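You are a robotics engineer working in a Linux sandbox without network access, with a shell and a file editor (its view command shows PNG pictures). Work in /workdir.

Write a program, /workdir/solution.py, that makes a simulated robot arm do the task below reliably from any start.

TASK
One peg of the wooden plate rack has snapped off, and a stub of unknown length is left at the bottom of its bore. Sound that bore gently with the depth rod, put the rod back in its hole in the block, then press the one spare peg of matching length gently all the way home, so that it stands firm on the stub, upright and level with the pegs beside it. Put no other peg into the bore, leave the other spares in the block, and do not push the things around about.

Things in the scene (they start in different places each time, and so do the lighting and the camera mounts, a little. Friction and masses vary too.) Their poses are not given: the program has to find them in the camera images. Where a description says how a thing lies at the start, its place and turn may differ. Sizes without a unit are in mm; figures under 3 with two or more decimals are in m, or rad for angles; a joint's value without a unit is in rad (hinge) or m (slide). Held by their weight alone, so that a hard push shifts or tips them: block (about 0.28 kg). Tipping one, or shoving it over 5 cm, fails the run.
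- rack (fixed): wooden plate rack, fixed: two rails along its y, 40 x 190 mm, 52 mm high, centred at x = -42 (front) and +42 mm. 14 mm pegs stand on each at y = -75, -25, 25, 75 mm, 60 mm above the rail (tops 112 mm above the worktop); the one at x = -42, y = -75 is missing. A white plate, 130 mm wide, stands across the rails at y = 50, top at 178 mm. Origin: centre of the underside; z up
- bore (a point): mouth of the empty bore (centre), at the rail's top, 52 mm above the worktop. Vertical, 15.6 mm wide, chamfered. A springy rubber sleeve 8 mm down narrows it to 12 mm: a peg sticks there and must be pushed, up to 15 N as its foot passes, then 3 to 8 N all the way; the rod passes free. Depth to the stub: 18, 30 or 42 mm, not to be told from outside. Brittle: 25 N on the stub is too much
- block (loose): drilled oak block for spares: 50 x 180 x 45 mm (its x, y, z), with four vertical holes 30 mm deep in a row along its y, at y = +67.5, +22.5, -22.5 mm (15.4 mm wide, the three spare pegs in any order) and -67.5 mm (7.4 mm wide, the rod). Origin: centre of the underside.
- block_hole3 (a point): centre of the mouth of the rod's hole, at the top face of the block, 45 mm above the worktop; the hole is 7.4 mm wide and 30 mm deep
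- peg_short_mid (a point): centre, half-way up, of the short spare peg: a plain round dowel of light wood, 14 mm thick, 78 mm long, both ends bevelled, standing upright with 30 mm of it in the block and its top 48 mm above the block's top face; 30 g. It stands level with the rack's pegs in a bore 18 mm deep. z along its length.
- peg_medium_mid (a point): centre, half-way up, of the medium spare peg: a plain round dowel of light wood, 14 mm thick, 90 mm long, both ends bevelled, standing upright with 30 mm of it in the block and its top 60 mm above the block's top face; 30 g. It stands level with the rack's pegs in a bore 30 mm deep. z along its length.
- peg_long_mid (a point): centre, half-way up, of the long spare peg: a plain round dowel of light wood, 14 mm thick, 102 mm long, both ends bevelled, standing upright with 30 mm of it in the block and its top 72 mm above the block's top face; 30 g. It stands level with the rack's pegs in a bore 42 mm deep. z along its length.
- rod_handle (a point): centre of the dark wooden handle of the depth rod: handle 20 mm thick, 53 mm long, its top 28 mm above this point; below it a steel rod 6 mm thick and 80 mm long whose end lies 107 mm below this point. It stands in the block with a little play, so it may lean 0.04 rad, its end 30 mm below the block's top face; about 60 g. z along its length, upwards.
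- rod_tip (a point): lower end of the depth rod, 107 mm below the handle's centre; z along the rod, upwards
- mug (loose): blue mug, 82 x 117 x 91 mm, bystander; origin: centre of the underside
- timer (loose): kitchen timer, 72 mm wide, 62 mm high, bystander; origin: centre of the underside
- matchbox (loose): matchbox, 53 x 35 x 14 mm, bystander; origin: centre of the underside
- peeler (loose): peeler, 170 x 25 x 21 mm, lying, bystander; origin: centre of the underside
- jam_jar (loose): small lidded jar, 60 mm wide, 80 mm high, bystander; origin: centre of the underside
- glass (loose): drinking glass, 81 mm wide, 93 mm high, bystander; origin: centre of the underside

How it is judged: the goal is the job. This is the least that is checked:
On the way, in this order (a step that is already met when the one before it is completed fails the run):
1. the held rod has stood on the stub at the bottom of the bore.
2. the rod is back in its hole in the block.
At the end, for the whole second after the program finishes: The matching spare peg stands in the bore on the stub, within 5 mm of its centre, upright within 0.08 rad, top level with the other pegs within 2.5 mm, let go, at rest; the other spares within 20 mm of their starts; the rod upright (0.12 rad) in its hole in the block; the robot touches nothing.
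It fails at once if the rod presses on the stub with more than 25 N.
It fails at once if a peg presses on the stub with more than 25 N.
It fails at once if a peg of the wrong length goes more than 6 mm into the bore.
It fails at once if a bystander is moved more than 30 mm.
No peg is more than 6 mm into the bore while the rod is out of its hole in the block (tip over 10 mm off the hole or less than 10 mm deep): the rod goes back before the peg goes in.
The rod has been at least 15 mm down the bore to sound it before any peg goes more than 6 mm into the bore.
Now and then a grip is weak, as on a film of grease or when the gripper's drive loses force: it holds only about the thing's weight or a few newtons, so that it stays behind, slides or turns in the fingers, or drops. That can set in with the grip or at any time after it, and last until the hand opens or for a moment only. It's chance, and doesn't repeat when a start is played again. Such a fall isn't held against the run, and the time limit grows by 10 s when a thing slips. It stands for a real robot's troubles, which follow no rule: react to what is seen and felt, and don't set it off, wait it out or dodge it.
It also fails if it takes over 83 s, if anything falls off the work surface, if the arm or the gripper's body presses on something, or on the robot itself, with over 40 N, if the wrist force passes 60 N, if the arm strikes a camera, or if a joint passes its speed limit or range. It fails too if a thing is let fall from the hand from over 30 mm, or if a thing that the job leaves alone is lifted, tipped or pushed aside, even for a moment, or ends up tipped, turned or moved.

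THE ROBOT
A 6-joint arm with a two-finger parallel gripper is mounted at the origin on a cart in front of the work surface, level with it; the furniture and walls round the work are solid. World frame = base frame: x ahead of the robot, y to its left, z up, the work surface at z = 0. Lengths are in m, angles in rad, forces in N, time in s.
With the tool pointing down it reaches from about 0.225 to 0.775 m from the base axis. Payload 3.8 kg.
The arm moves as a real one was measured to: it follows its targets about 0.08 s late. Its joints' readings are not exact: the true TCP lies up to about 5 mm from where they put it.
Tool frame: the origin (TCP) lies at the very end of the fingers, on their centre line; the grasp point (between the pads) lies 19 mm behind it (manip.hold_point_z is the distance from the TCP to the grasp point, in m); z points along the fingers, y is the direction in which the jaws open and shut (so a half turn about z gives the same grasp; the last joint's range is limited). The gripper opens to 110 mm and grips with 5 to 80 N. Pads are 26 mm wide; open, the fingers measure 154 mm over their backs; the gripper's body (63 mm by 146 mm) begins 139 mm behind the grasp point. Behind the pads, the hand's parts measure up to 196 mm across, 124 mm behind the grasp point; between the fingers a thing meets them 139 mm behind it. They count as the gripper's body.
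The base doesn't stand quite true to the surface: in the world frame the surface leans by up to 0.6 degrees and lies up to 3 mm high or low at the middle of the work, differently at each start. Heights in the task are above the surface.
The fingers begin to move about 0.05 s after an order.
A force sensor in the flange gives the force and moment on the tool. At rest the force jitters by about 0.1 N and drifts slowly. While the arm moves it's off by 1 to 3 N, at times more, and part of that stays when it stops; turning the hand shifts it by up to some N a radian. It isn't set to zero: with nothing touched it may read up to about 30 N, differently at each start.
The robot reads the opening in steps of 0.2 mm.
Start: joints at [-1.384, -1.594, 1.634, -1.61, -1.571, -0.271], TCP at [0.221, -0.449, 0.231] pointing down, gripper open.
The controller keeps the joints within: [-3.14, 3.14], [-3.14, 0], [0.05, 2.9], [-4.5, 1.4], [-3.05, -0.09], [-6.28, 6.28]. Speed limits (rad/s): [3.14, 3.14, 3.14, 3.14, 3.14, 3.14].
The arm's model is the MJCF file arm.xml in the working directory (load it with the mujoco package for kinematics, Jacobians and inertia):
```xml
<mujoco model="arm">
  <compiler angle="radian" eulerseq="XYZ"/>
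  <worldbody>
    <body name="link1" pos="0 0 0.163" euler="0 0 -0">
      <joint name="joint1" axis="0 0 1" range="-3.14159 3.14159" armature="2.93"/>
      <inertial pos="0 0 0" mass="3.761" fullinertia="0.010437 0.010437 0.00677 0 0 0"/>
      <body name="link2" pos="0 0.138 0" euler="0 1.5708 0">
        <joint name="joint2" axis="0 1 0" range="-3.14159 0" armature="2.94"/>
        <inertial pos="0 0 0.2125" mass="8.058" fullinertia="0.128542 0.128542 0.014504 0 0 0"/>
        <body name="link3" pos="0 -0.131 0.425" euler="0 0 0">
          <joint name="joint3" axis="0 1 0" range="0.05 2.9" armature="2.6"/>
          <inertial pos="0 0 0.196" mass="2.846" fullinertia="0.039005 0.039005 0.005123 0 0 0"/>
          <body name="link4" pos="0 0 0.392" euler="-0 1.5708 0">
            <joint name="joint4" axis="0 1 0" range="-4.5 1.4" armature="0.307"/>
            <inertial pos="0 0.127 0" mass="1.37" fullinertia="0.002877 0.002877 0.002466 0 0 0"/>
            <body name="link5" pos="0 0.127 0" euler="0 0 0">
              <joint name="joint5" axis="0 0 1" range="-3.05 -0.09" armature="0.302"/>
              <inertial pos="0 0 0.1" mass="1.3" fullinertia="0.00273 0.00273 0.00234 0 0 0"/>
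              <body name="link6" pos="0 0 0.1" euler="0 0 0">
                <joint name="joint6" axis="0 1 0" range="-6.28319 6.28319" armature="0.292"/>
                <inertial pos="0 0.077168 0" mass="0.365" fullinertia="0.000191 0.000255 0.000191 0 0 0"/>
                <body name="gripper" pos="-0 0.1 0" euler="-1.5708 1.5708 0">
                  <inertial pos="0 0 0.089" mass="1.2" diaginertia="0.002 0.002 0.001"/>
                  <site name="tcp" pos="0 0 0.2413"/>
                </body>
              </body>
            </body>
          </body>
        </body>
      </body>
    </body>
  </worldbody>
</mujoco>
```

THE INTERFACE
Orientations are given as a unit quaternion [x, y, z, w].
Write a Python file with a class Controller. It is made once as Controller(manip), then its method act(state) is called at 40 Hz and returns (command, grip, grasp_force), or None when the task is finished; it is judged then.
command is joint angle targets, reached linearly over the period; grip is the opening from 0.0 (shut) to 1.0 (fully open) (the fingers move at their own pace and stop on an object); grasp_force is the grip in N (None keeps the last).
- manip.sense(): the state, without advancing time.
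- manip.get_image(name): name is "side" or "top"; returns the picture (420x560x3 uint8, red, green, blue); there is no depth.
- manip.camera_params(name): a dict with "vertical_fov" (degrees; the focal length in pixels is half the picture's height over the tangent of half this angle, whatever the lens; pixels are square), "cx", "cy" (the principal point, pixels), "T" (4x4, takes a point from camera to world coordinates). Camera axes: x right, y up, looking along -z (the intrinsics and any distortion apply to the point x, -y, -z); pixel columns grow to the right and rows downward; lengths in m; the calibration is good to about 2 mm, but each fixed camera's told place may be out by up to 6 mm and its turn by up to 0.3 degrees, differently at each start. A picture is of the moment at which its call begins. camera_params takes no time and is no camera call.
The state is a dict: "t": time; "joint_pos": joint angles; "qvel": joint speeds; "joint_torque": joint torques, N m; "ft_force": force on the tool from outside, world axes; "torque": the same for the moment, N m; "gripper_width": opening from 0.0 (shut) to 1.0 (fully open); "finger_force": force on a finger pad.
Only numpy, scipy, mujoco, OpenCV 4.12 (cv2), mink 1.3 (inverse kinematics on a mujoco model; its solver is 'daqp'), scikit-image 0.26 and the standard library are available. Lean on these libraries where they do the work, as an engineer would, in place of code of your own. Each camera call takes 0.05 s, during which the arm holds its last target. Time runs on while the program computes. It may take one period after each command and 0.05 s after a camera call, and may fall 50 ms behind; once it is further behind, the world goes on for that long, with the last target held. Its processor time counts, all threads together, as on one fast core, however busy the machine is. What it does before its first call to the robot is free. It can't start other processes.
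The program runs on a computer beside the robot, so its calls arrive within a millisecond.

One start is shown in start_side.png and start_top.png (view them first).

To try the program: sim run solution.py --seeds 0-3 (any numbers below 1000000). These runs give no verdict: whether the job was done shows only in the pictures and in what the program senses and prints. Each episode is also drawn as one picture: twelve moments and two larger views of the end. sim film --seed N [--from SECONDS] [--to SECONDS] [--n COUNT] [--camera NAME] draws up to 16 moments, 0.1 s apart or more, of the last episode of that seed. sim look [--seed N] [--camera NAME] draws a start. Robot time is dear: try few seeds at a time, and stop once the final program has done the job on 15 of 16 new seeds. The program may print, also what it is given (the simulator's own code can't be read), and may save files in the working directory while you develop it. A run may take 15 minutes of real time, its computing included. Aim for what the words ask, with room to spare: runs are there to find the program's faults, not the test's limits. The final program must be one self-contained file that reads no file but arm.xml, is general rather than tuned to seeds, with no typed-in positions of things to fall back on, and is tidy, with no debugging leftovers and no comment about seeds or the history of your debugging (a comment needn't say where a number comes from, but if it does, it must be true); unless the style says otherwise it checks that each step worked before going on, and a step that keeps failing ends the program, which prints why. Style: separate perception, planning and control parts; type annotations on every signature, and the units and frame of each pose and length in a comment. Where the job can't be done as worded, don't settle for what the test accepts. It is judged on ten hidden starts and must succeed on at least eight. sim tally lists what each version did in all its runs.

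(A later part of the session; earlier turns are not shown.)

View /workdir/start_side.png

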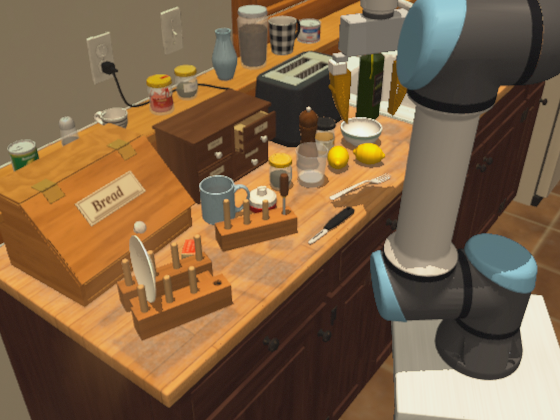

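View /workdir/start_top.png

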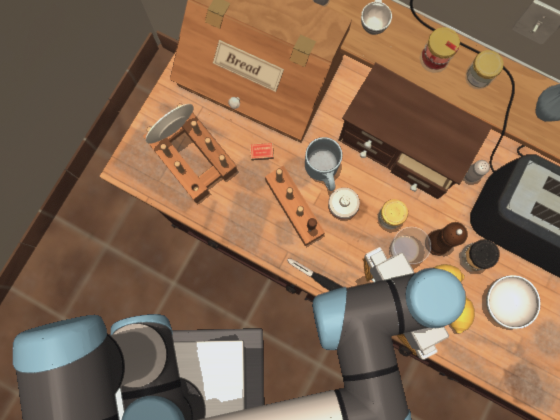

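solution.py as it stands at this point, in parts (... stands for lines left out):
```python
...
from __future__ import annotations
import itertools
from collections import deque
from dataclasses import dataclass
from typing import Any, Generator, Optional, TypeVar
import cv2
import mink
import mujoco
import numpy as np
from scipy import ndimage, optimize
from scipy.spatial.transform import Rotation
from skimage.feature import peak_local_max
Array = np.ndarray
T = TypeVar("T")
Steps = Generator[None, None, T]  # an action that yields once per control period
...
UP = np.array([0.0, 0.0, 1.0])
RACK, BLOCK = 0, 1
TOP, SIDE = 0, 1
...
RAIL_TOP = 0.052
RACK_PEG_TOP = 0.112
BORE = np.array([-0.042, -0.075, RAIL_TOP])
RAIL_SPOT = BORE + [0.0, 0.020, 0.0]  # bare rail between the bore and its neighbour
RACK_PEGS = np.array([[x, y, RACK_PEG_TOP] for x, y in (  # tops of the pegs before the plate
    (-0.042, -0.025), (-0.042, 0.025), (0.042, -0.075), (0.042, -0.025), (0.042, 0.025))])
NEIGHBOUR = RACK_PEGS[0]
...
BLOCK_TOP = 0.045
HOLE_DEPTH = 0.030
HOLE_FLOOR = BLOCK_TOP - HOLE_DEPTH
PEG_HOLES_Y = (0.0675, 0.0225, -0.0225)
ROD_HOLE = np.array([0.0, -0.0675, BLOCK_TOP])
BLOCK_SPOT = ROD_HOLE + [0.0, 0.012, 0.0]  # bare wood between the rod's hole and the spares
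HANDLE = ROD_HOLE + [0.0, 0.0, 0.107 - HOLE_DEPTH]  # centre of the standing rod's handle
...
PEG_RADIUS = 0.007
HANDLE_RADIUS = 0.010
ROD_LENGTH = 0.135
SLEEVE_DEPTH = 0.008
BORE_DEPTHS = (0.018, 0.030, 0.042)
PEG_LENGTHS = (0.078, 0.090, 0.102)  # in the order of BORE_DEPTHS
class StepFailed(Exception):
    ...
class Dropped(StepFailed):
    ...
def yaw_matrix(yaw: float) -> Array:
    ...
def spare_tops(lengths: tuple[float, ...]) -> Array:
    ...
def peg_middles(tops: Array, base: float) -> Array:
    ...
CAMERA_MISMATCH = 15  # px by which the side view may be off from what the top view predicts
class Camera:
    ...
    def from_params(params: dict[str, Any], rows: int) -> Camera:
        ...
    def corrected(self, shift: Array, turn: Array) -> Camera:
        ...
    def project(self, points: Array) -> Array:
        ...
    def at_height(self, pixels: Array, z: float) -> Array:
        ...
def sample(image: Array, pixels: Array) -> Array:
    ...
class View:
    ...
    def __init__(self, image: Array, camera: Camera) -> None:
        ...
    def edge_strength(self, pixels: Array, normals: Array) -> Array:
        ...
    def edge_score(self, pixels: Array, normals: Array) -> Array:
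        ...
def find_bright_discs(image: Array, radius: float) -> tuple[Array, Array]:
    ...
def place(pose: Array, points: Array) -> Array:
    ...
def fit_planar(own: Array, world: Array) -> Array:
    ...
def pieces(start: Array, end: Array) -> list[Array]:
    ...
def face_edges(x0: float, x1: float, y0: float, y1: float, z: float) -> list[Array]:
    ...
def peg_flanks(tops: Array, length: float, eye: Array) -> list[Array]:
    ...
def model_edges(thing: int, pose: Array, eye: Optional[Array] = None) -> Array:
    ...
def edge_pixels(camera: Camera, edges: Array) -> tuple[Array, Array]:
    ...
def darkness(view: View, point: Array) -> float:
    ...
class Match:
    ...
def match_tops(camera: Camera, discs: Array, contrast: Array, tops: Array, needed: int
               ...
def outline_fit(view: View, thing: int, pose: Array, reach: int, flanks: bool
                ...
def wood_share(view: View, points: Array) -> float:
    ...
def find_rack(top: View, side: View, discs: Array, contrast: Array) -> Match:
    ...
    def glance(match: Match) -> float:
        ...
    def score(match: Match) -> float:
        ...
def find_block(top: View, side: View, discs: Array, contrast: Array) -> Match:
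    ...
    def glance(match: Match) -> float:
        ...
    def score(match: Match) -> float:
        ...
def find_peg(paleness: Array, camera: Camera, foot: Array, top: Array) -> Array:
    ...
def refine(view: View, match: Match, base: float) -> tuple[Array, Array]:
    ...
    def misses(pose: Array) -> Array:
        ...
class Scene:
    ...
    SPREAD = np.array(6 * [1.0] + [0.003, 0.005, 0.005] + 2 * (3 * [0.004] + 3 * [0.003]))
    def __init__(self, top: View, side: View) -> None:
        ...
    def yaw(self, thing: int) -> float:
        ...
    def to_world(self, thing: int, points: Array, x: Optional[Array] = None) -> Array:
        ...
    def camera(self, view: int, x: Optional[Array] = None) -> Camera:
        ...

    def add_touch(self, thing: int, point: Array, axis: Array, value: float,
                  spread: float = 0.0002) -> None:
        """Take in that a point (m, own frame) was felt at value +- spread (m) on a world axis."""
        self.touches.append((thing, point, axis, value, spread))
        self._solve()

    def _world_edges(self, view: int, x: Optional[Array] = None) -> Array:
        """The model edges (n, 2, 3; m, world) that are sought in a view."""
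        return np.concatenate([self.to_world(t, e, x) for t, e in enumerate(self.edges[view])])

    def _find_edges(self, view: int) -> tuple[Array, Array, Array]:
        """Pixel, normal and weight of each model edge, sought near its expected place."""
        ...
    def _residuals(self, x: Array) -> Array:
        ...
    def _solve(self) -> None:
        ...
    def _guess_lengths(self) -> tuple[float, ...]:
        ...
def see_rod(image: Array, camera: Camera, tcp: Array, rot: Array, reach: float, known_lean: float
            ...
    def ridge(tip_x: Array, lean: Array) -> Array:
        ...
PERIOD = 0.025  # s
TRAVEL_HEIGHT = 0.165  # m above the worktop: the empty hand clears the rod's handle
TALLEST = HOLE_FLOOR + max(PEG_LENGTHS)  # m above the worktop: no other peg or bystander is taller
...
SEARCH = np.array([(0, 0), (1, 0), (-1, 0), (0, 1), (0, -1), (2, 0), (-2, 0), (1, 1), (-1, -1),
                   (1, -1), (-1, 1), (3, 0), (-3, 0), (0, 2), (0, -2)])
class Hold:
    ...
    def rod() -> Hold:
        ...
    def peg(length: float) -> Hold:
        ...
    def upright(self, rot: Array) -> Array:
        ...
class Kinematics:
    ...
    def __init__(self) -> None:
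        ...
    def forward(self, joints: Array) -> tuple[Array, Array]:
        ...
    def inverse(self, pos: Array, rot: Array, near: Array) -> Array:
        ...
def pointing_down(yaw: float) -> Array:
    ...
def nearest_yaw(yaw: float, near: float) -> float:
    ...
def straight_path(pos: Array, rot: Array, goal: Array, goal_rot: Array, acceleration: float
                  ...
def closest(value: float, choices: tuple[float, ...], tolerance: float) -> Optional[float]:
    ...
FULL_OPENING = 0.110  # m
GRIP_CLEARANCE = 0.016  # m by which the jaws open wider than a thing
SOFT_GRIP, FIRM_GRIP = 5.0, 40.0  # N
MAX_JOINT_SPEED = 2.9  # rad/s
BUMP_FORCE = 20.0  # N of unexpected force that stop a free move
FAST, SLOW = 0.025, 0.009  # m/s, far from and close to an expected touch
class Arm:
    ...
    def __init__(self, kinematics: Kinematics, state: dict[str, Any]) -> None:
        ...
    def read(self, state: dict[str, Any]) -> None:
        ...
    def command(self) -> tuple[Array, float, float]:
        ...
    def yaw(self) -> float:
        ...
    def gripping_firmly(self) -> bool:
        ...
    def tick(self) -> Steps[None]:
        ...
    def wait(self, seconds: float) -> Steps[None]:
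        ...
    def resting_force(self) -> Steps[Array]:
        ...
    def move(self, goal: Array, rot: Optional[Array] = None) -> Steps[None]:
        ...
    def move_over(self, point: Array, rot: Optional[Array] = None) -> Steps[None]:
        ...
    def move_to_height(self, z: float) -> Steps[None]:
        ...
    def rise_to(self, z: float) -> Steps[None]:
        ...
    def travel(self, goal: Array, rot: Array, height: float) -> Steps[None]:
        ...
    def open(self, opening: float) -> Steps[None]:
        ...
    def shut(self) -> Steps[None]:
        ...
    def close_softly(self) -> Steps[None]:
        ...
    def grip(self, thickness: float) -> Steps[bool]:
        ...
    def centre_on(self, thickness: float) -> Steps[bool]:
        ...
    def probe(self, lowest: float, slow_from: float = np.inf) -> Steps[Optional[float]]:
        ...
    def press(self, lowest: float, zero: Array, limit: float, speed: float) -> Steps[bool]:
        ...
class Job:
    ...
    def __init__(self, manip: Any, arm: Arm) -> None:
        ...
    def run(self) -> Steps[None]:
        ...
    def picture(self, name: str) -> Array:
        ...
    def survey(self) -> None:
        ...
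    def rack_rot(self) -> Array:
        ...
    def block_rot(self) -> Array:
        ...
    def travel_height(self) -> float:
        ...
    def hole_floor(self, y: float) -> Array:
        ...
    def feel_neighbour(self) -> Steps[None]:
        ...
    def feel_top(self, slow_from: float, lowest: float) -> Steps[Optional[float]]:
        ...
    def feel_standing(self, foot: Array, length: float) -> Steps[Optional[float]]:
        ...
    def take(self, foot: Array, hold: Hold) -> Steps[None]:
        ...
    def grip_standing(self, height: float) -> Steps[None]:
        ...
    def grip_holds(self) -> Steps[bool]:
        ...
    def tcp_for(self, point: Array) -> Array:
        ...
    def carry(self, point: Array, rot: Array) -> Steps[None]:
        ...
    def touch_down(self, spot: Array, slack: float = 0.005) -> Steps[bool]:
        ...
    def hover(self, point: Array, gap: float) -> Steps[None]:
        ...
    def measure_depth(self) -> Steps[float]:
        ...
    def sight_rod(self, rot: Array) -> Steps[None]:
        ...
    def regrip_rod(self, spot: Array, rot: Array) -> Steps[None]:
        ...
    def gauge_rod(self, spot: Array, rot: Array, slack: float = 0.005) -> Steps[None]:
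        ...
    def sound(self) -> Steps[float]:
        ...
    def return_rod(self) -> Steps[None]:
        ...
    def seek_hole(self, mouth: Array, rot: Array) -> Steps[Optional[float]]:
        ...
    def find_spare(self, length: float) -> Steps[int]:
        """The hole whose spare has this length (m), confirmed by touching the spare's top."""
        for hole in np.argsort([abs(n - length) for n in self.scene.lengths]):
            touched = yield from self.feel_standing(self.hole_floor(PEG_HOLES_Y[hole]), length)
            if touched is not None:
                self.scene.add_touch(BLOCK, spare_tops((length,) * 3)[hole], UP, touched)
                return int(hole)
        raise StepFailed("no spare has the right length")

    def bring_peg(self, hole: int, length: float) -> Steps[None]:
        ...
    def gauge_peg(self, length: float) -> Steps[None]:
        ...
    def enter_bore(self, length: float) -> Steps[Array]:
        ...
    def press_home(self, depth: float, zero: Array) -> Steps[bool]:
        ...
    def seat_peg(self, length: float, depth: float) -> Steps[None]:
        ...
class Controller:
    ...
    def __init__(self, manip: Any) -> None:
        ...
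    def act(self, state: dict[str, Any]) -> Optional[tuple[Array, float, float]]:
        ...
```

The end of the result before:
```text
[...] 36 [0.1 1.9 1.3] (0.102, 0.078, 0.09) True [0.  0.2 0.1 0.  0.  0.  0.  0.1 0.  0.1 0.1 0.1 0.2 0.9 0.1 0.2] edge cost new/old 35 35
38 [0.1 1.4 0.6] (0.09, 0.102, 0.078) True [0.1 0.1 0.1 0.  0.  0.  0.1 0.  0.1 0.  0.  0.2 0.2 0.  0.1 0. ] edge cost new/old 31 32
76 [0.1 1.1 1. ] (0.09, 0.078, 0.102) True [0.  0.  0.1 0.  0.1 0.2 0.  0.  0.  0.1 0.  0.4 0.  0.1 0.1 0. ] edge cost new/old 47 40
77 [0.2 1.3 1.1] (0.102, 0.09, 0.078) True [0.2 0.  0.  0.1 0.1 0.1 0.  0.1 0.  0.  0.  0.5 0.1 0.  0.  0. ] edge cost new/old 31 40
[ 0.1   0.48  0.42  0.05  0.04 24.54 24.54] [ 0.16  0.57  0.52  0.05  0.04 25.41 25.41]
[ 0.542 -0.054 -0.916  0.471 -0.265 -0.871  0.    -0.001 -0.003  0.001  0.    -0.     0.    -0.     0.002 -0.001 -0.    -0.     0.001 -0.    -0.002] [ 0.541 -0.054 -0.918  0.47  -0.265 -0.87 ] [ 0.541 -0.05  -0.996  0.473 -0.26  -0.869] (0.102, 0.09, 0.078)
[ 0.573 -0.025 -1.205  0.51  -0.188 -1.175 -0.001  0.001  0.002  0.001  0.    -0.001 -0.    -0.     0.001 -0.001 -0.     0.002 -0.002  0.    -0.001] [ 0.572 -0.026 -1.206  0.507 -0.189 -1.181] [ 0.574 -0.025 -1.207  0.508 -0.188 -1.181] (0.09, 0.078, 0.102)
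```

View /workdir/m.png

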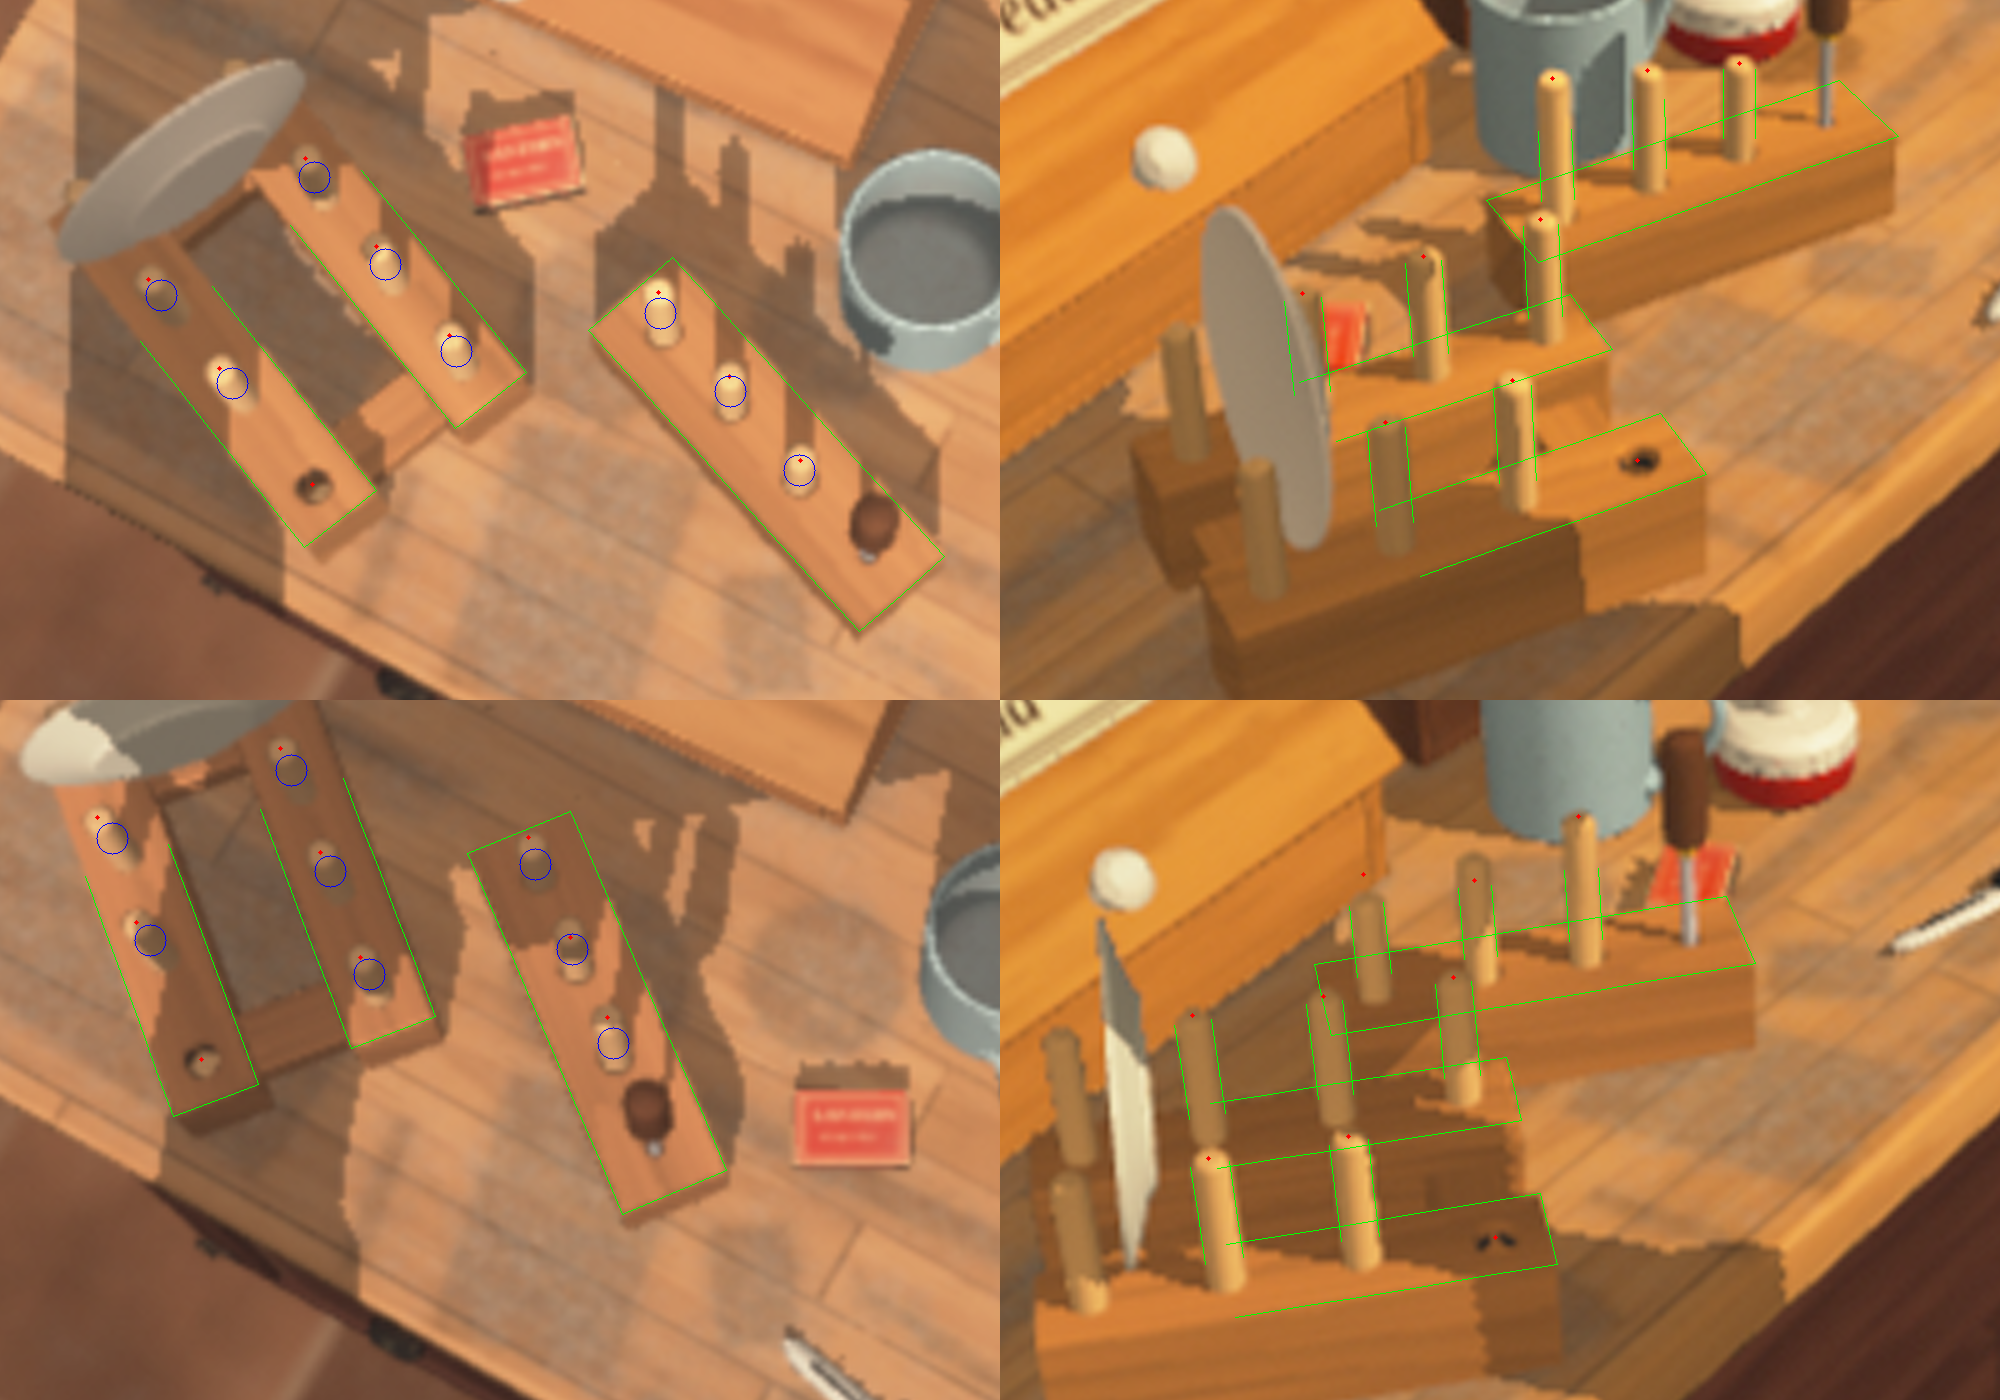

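```bash
cd /workdir; python - <<'E'
s=open('solution.py').read()
def rep(a,b,n=1):
    global s
    assert s.count(a)==n,(a,s.count(a)); s=s.replace(a,b)
rep('''                self.scene.add_touch(BLOCK, spare_tops((length,) * 3)[hole], UP, touched)
''','''                self.scene.add_spare_top(hole, length, touched)
''')
rep('''    def _world_edges(self''','''    def add_spare_top(self, hole: int, length: float, height: float) -> None:
        """Take in that a hole's spare has this length (m), its top felt at height (m, world)."""
        swap = {length: self.lengths[hole], self.lengths[hole]: length}
        self.lengths = tuple(swap.get(n, n) for n in self.lengths)
        self.add_touch(BLOCK, spare_tops(self.lengths)[hole], UP, height)

    def _world_edges(self''')
open('solution.py','w').write(s)
E
awk 'length>100{print FNR": "length}' solution.py; python - <<'E'
import ast,re
src=open('/workdir/solution.py').read();t=ast.parse(src)
for n in ast.walk(t):
    if isinstance(n,ast.FunctionDef):
        if n.returns is None or any(a.annotation is None and a.arg!='self' for a in n.args.args): print('unannotated',n.name)
        if len(re.findall(r'\b'+n.name+r'\b',src))<2: print('unused',n.name)
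for n in re.findall(r'^([A-Z_]+) =',src,re.M):
    if len(re.findall(r'\b'+n+r'\b',src))<2: print('unused',n)
E
grep -n -i -E 'seed|debug' solution.py; sim run solution.py --seeds 300-307 | grep -v drawn
```

```text
unused act
seed 300: ran (49.16 s, 0.28 s of it while the program computed)
  peaks (forces smoothed over 0.04 s; joint_speed as a share of its limit): {'wrist_N': 12.44, 'joint_speed': 0.69}
  printed:
    Done: the bore is 18 mm deep, and the 78 mm peg stands level with its neighbour.
seed 301: ran (49.25 s, 0.47 s of it while the program computed)
  peaks (forces smoothed over 0.04 s; joint_speed as a share of its limit): {'wrist_N': 12.44, 'joint_speed': 0.69}
  printed:
    Done: the bore is 18 mm deep, and the 78 mm peg stands level with its neighbour.
seed 302: ran (55.02 s, 0.39 s of it while the program computed)
  peaks (forces smoothed over 0.04 s; joint_speed as a share of its limit): {'wrist_N': 12.29, 'joint_speed': 0.69}
  printed:
    Done: the bore is 42 mm deep, and the 102 mm peg stands level with its neighbour.
seed 303: ran (49.64 s, 0.29 s of it while the program computed)
  peaks (forces smoothed over 0.04 s; joint_speed as a share of its limit): {'wrist_N': 12.35, 'joint_speed': 0.69}
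  printed:
    Done: the bore is 18 mm deep, and the 78 mm peg stands level with its neighbour.
seed 304: ran (51.06 s, 0.41 s of it while the program computed)
  peaks (forces smoothed over 0.04 s; joint_speed as a share of its limit): {'wrist_N': 12.28, 'joint_speed': 0.69}
  printed:
    The grip does not hold; gripping again.
    Done: the bore is 18 mm deep, and the 78 mm peg stands level with its neighbour.
seed 305: ran (51.12 s, 0.44 s of it while the program computed)
  peaks (forces smoothed over 0.04 s; joint_speed as a share of its limit): {'wrist_N': 12.24, 'joint_speed': 0.69}
  printed:
    The grip does not hold; gripping again.
    Done: the bore is 18 mm deep, and the 78 mm peg stands level with its neighbour.
seed 306: ran (51.73 s, 0.36 s of it while the program computed)
  peaks (forces smoothed over 0.04 s; joint_speed as a share of its limit): {'wrist_N': 11.68, 'joint_speed': 0.69}
  printed:
    Done: the bore is 30 mm deep, and the 90 mm peg stands level with its neighbour.
seed 307: ran (53.35 s, 0.42 s of it while the program computed)
  peaks (forces smoothed over 0.04 s; joint_speed as a share of its limit): {'wrist_N': 12.14, 'joint_speed': 0.69}
  printed:
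    The grip does not hold; gripping again.
    Done: the bore is 30 mm deep, and the 90 mm peg stands level with its neighbour.
8 run
```

```bash
cd /workdir; sim run solution.py --seeds 308-315 | grep -v drawn; python -c "
import cv2,glob,numpy as np
t=[]
for s in range(300,316):
    a=cv2.imread(glob.glob(f'pics/film_*_{s}.png')[0])[675:,600:][160:400,100:390]
    a=cv2.resize(a,None,fx=1.7,fy=1.7,interpolation=cv2.INTER_CUBIC);cv2.putText(a,str(s),(5,22),0,.7,(255,255,255),2);t.append(a)
cv2.imwrite('m.png',np.vstack([np.hstack(t[i:i+4]) for i in range(0,16,4)]))"; sim tally
```

View /workdir/m.png

```text
seed 308: ran (55.08 s, 0.25 s of it while the program computed)
  peaks (forces smoothed over 0.04 s; joint_speed as a share of its limit): {'wrist_N': 12.31, 'joint_speed': 0.69}
  printed:
    Done: the bore is 42 mm deep, and the 102 mm peg stands level with its neighbour.
seed 309: ran (52.02 s, 0.49 s of it while the program computed)
  peaks (forces smoothed over 0.04 s; joint_speed as a share of its limit): {'wrist_N': 11.94, 'joint_speed': 0.69}
  printed:
    Done: the bore is 30 mm deep, and the 90 mm peg stands level with its neighbour.
seed 310: ran (49.22 s, 0.29 s of it while the program computed)
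  peaks (forces smoothed over 0.04 s; joint_speed as a share of its limit): {'wrist_N': 12.21, 'joint_speed': 0.69}
  printed:
    Done: the bore is 18 mm deep, and the 78 mm peg stands level with its neighbour.
seed 311: ran (53.58 s, 0.47 s of it while the program computed)
  peaks (forces smoothed over 0.04 s; joint_speed as a share of its limit): {'wrist_N': 12.75, 'joint_speed': 0.69}
  printed:
    Done: the bore is 42 mm deep, and the 102 mm peg stands level with its neighbour.
seed 312: ran (49.8 s, 0.57 s of it while the program computed)
  peaks (forces smoothed over 0.04 s; joint_speed as a share of its limit): {'wrist_N': 11.96, 'joint_speed': 0.69}
  printed:
    Done: the bore is 18 mm deep, and the 78 mm peg stands level with its neighbour.
seed 313: ran (55.0 s, 0.4 s of it while the program computed)
  peaks (forces smoothed over 0.04 s; joint_speed as a share of its limit): {'wrist_N': 12.18, 'joint_speed': 0.69}
  printed:
    Done: the bore is 42 mm deep, and the 102 mm peg stands level with its neighbour.
seed 314: ran (50.08 s, 0.4 s of it while the program computed)
  peaks (forces smoothed over 0.04 s; joint_speed as a share of its limit): {'wrist_N': 11.91, 'joint_speed': 0.69}
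  printed:
    Done: the bore is 18 mm deep, and the 78 mm peg stands level with its neighbour.
seed 315: ran (49.81 s, 0.41 s of it while the program computed)
  peaks (forces smoothed over 0.04 s; joint_speed as a share of its limit): {'wrist_N': 12.35, 'joint_speed': 0.69}
  printed:
    Done: the bore is 18 mm deep, and the 78 mm peg stands level with its neighbour.
8 run
versions 1-5: 92 runs
version 6, inj_60.py: 1 runs, on seeds 60; peak wrist force 10 N, highest fall 62 mm, largest shift of a thing to be left alone 0 mm
version 7, inj_61.py: 1 runs, on seeds 61; peak wrist force 32 N, highest fall 11 mm, largest shift of a thing to be left alone 57 mm
version 8, inj_62.py: 1 runs, on seeds 62; peak wrist force 52 N, highest fall 0 mm, largest shift of a thing to be left alone 2 mm
version 9, inj_62.py: 1 runs, on seeds 62; peak wrist force 11 N, highest fall 0 mm, largest shift of a thing to be left alone 2 mm
version 10, inj_60.py: 1 runs, on seeds 60; peak wrist force 13 N, highest fall 0 mm, largest shift of a thing to be left alone 0 mm
version 11, inj_65.py: 1 runs, on seeds 65; peak wrist force 11 N, highest fall 0 mm, largest shift of a thing to be left alone 0 mm
version 12, inj_64.py: 1 runs, on seeds 64; peak wrist force 13 N, highest fall 0 mm, largest shift of a thing to be left alone 0 mm
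version 13, inj_63.py: 1 runs, on seeds 63; peak wrist force 12 N, highest fall 0 mm, largest shift of a thing to be left alone 0 mm
version 14, solution.py: 16 runs, on seeds 100-115; peak wrist force 13 N, highest fall 0 mm, largest shift of a thing to be left alone 0 mm
version 15, solution.py: 3 runs, on seeds 111,205,230; peak wrist force 13 N, highest fall 0 mm, largest shift of a thing to be left alone 0 mm
version 16, dbg.py: 2 runs, on seeds 111,205; peak wrist force 12 N, highest fall 0 mm, largest shift of a thing to be left alone 0 mm
version 17, solution.py as it stands: 16 runs, on seeds 300-315; peak wrist force 13 N, highest fall 0 mm, largest shift of a thing to be left alone 1 mm
```

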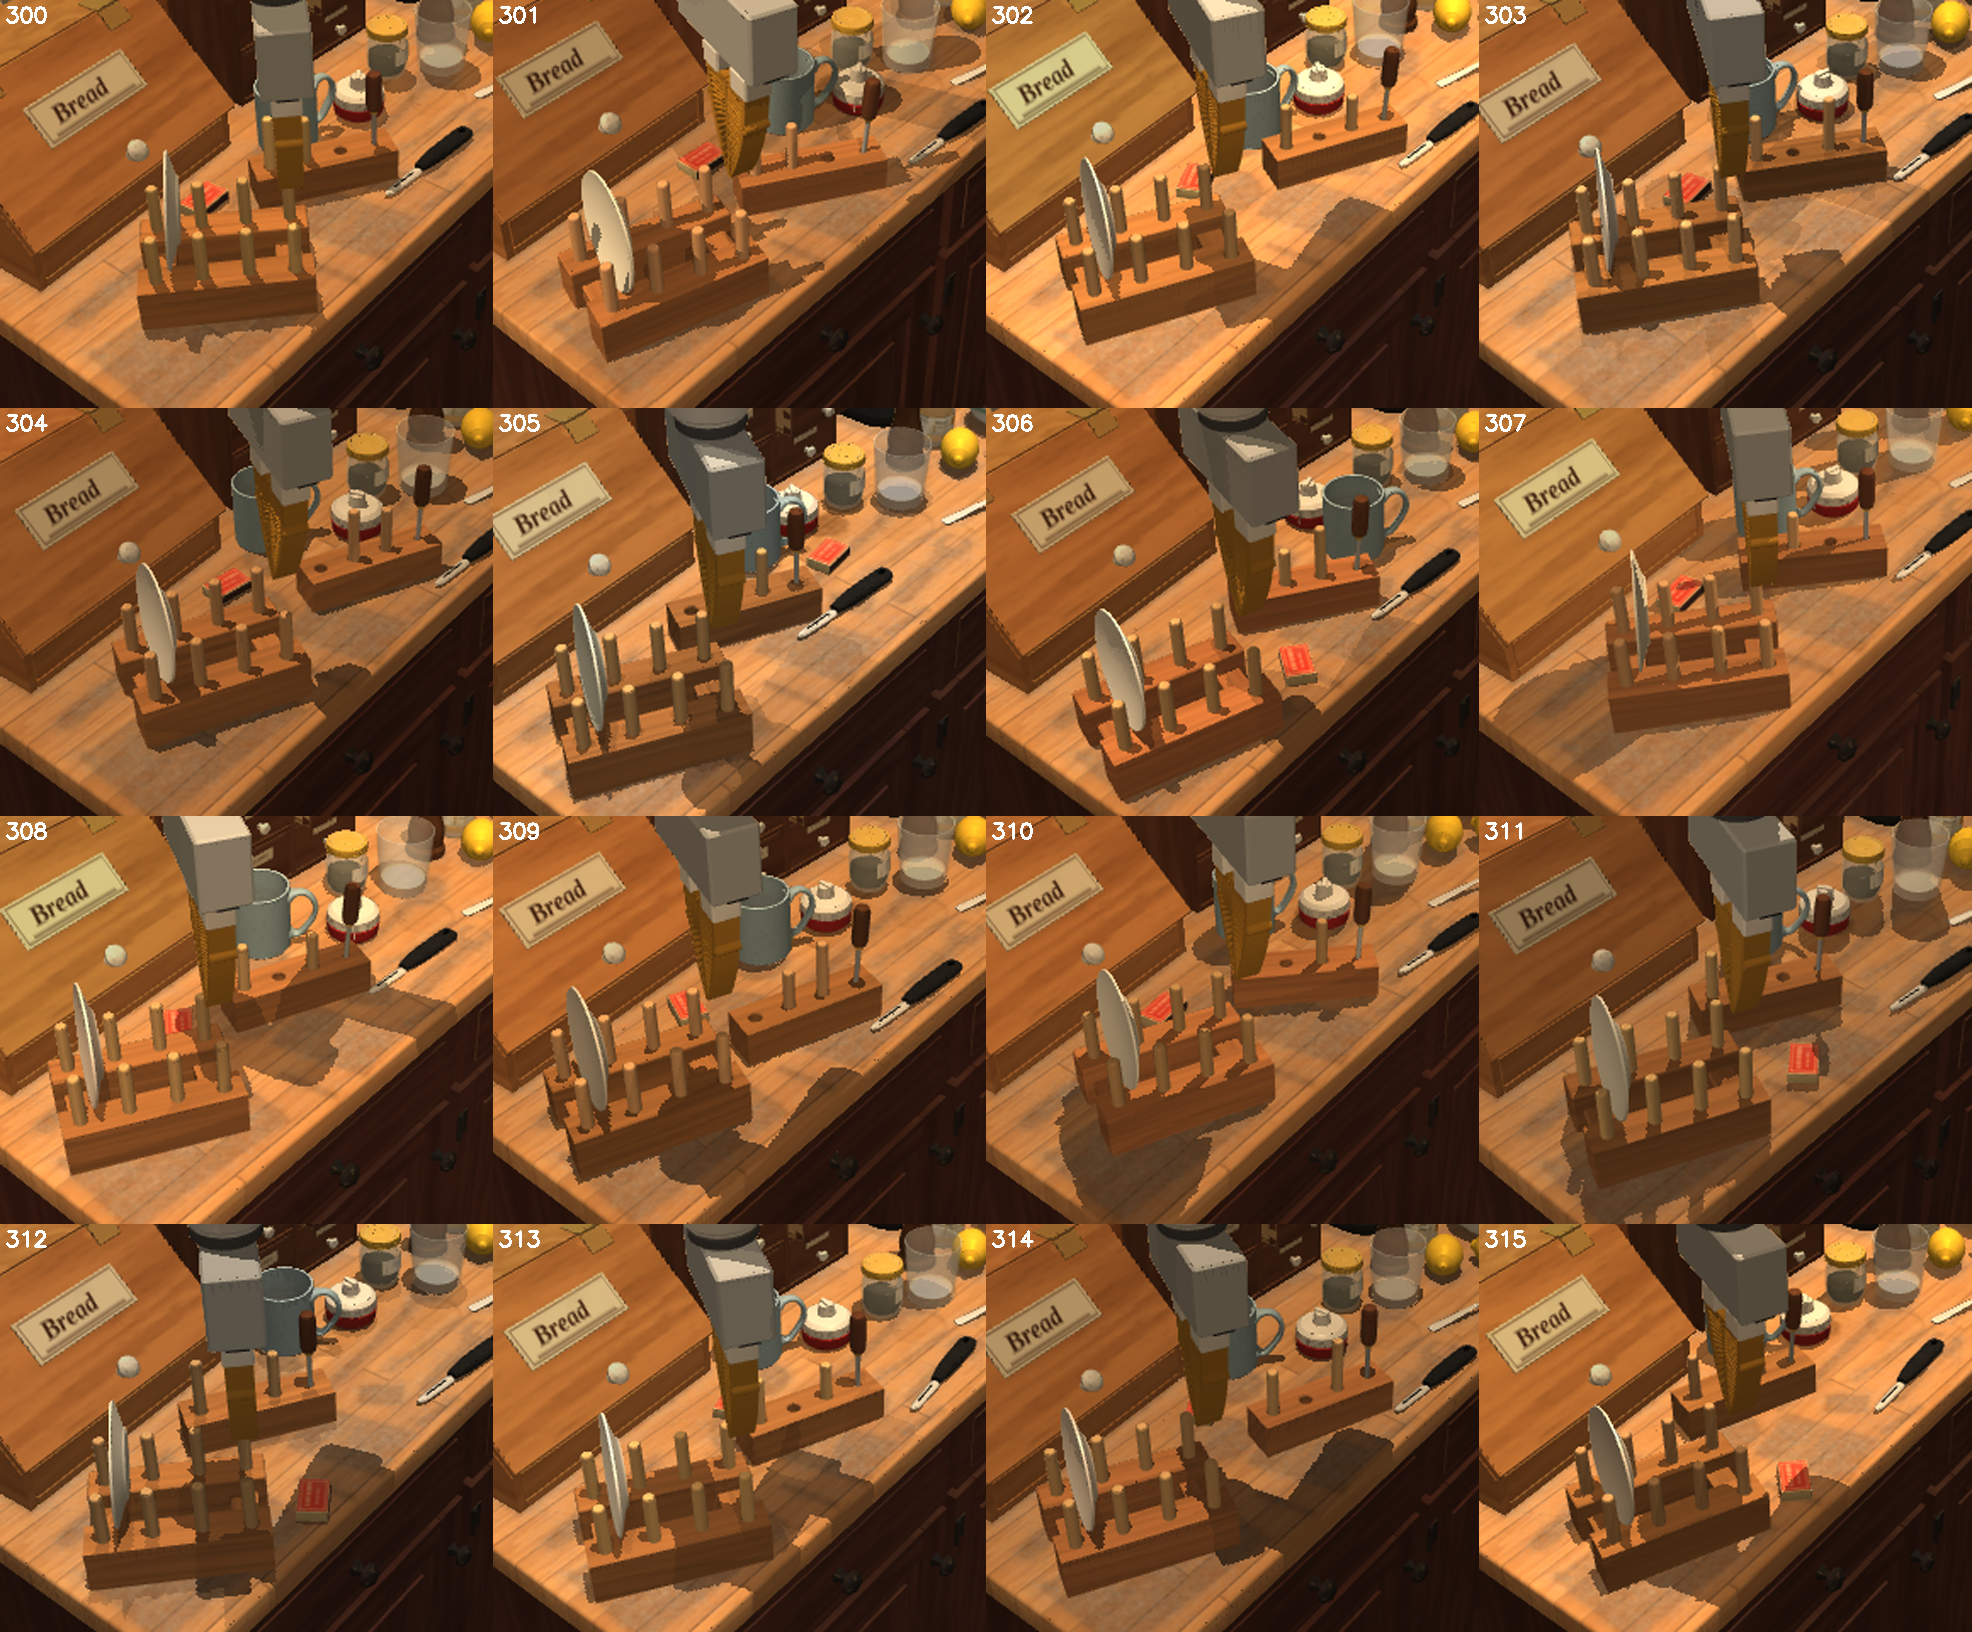

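```bash
cd /workdir; mkdir -p scratch; for f in *; do case $f in solution.py|arm.xml|start_*.png|pics|scratch) ;; *) mv $f scratch/;; esac; done; ls; python -B -c "import solution"; sim tally | tail -1
```

```text
arm.xml
pics
scratch
solution.py
start_side.png
start_top.png
version 17, solution.py as it stands: 16 runs, on seeds 300-315; peak wrist force 13 N, highest fall 0 mm, largest shift of a thing to be left alone 1 mm
```

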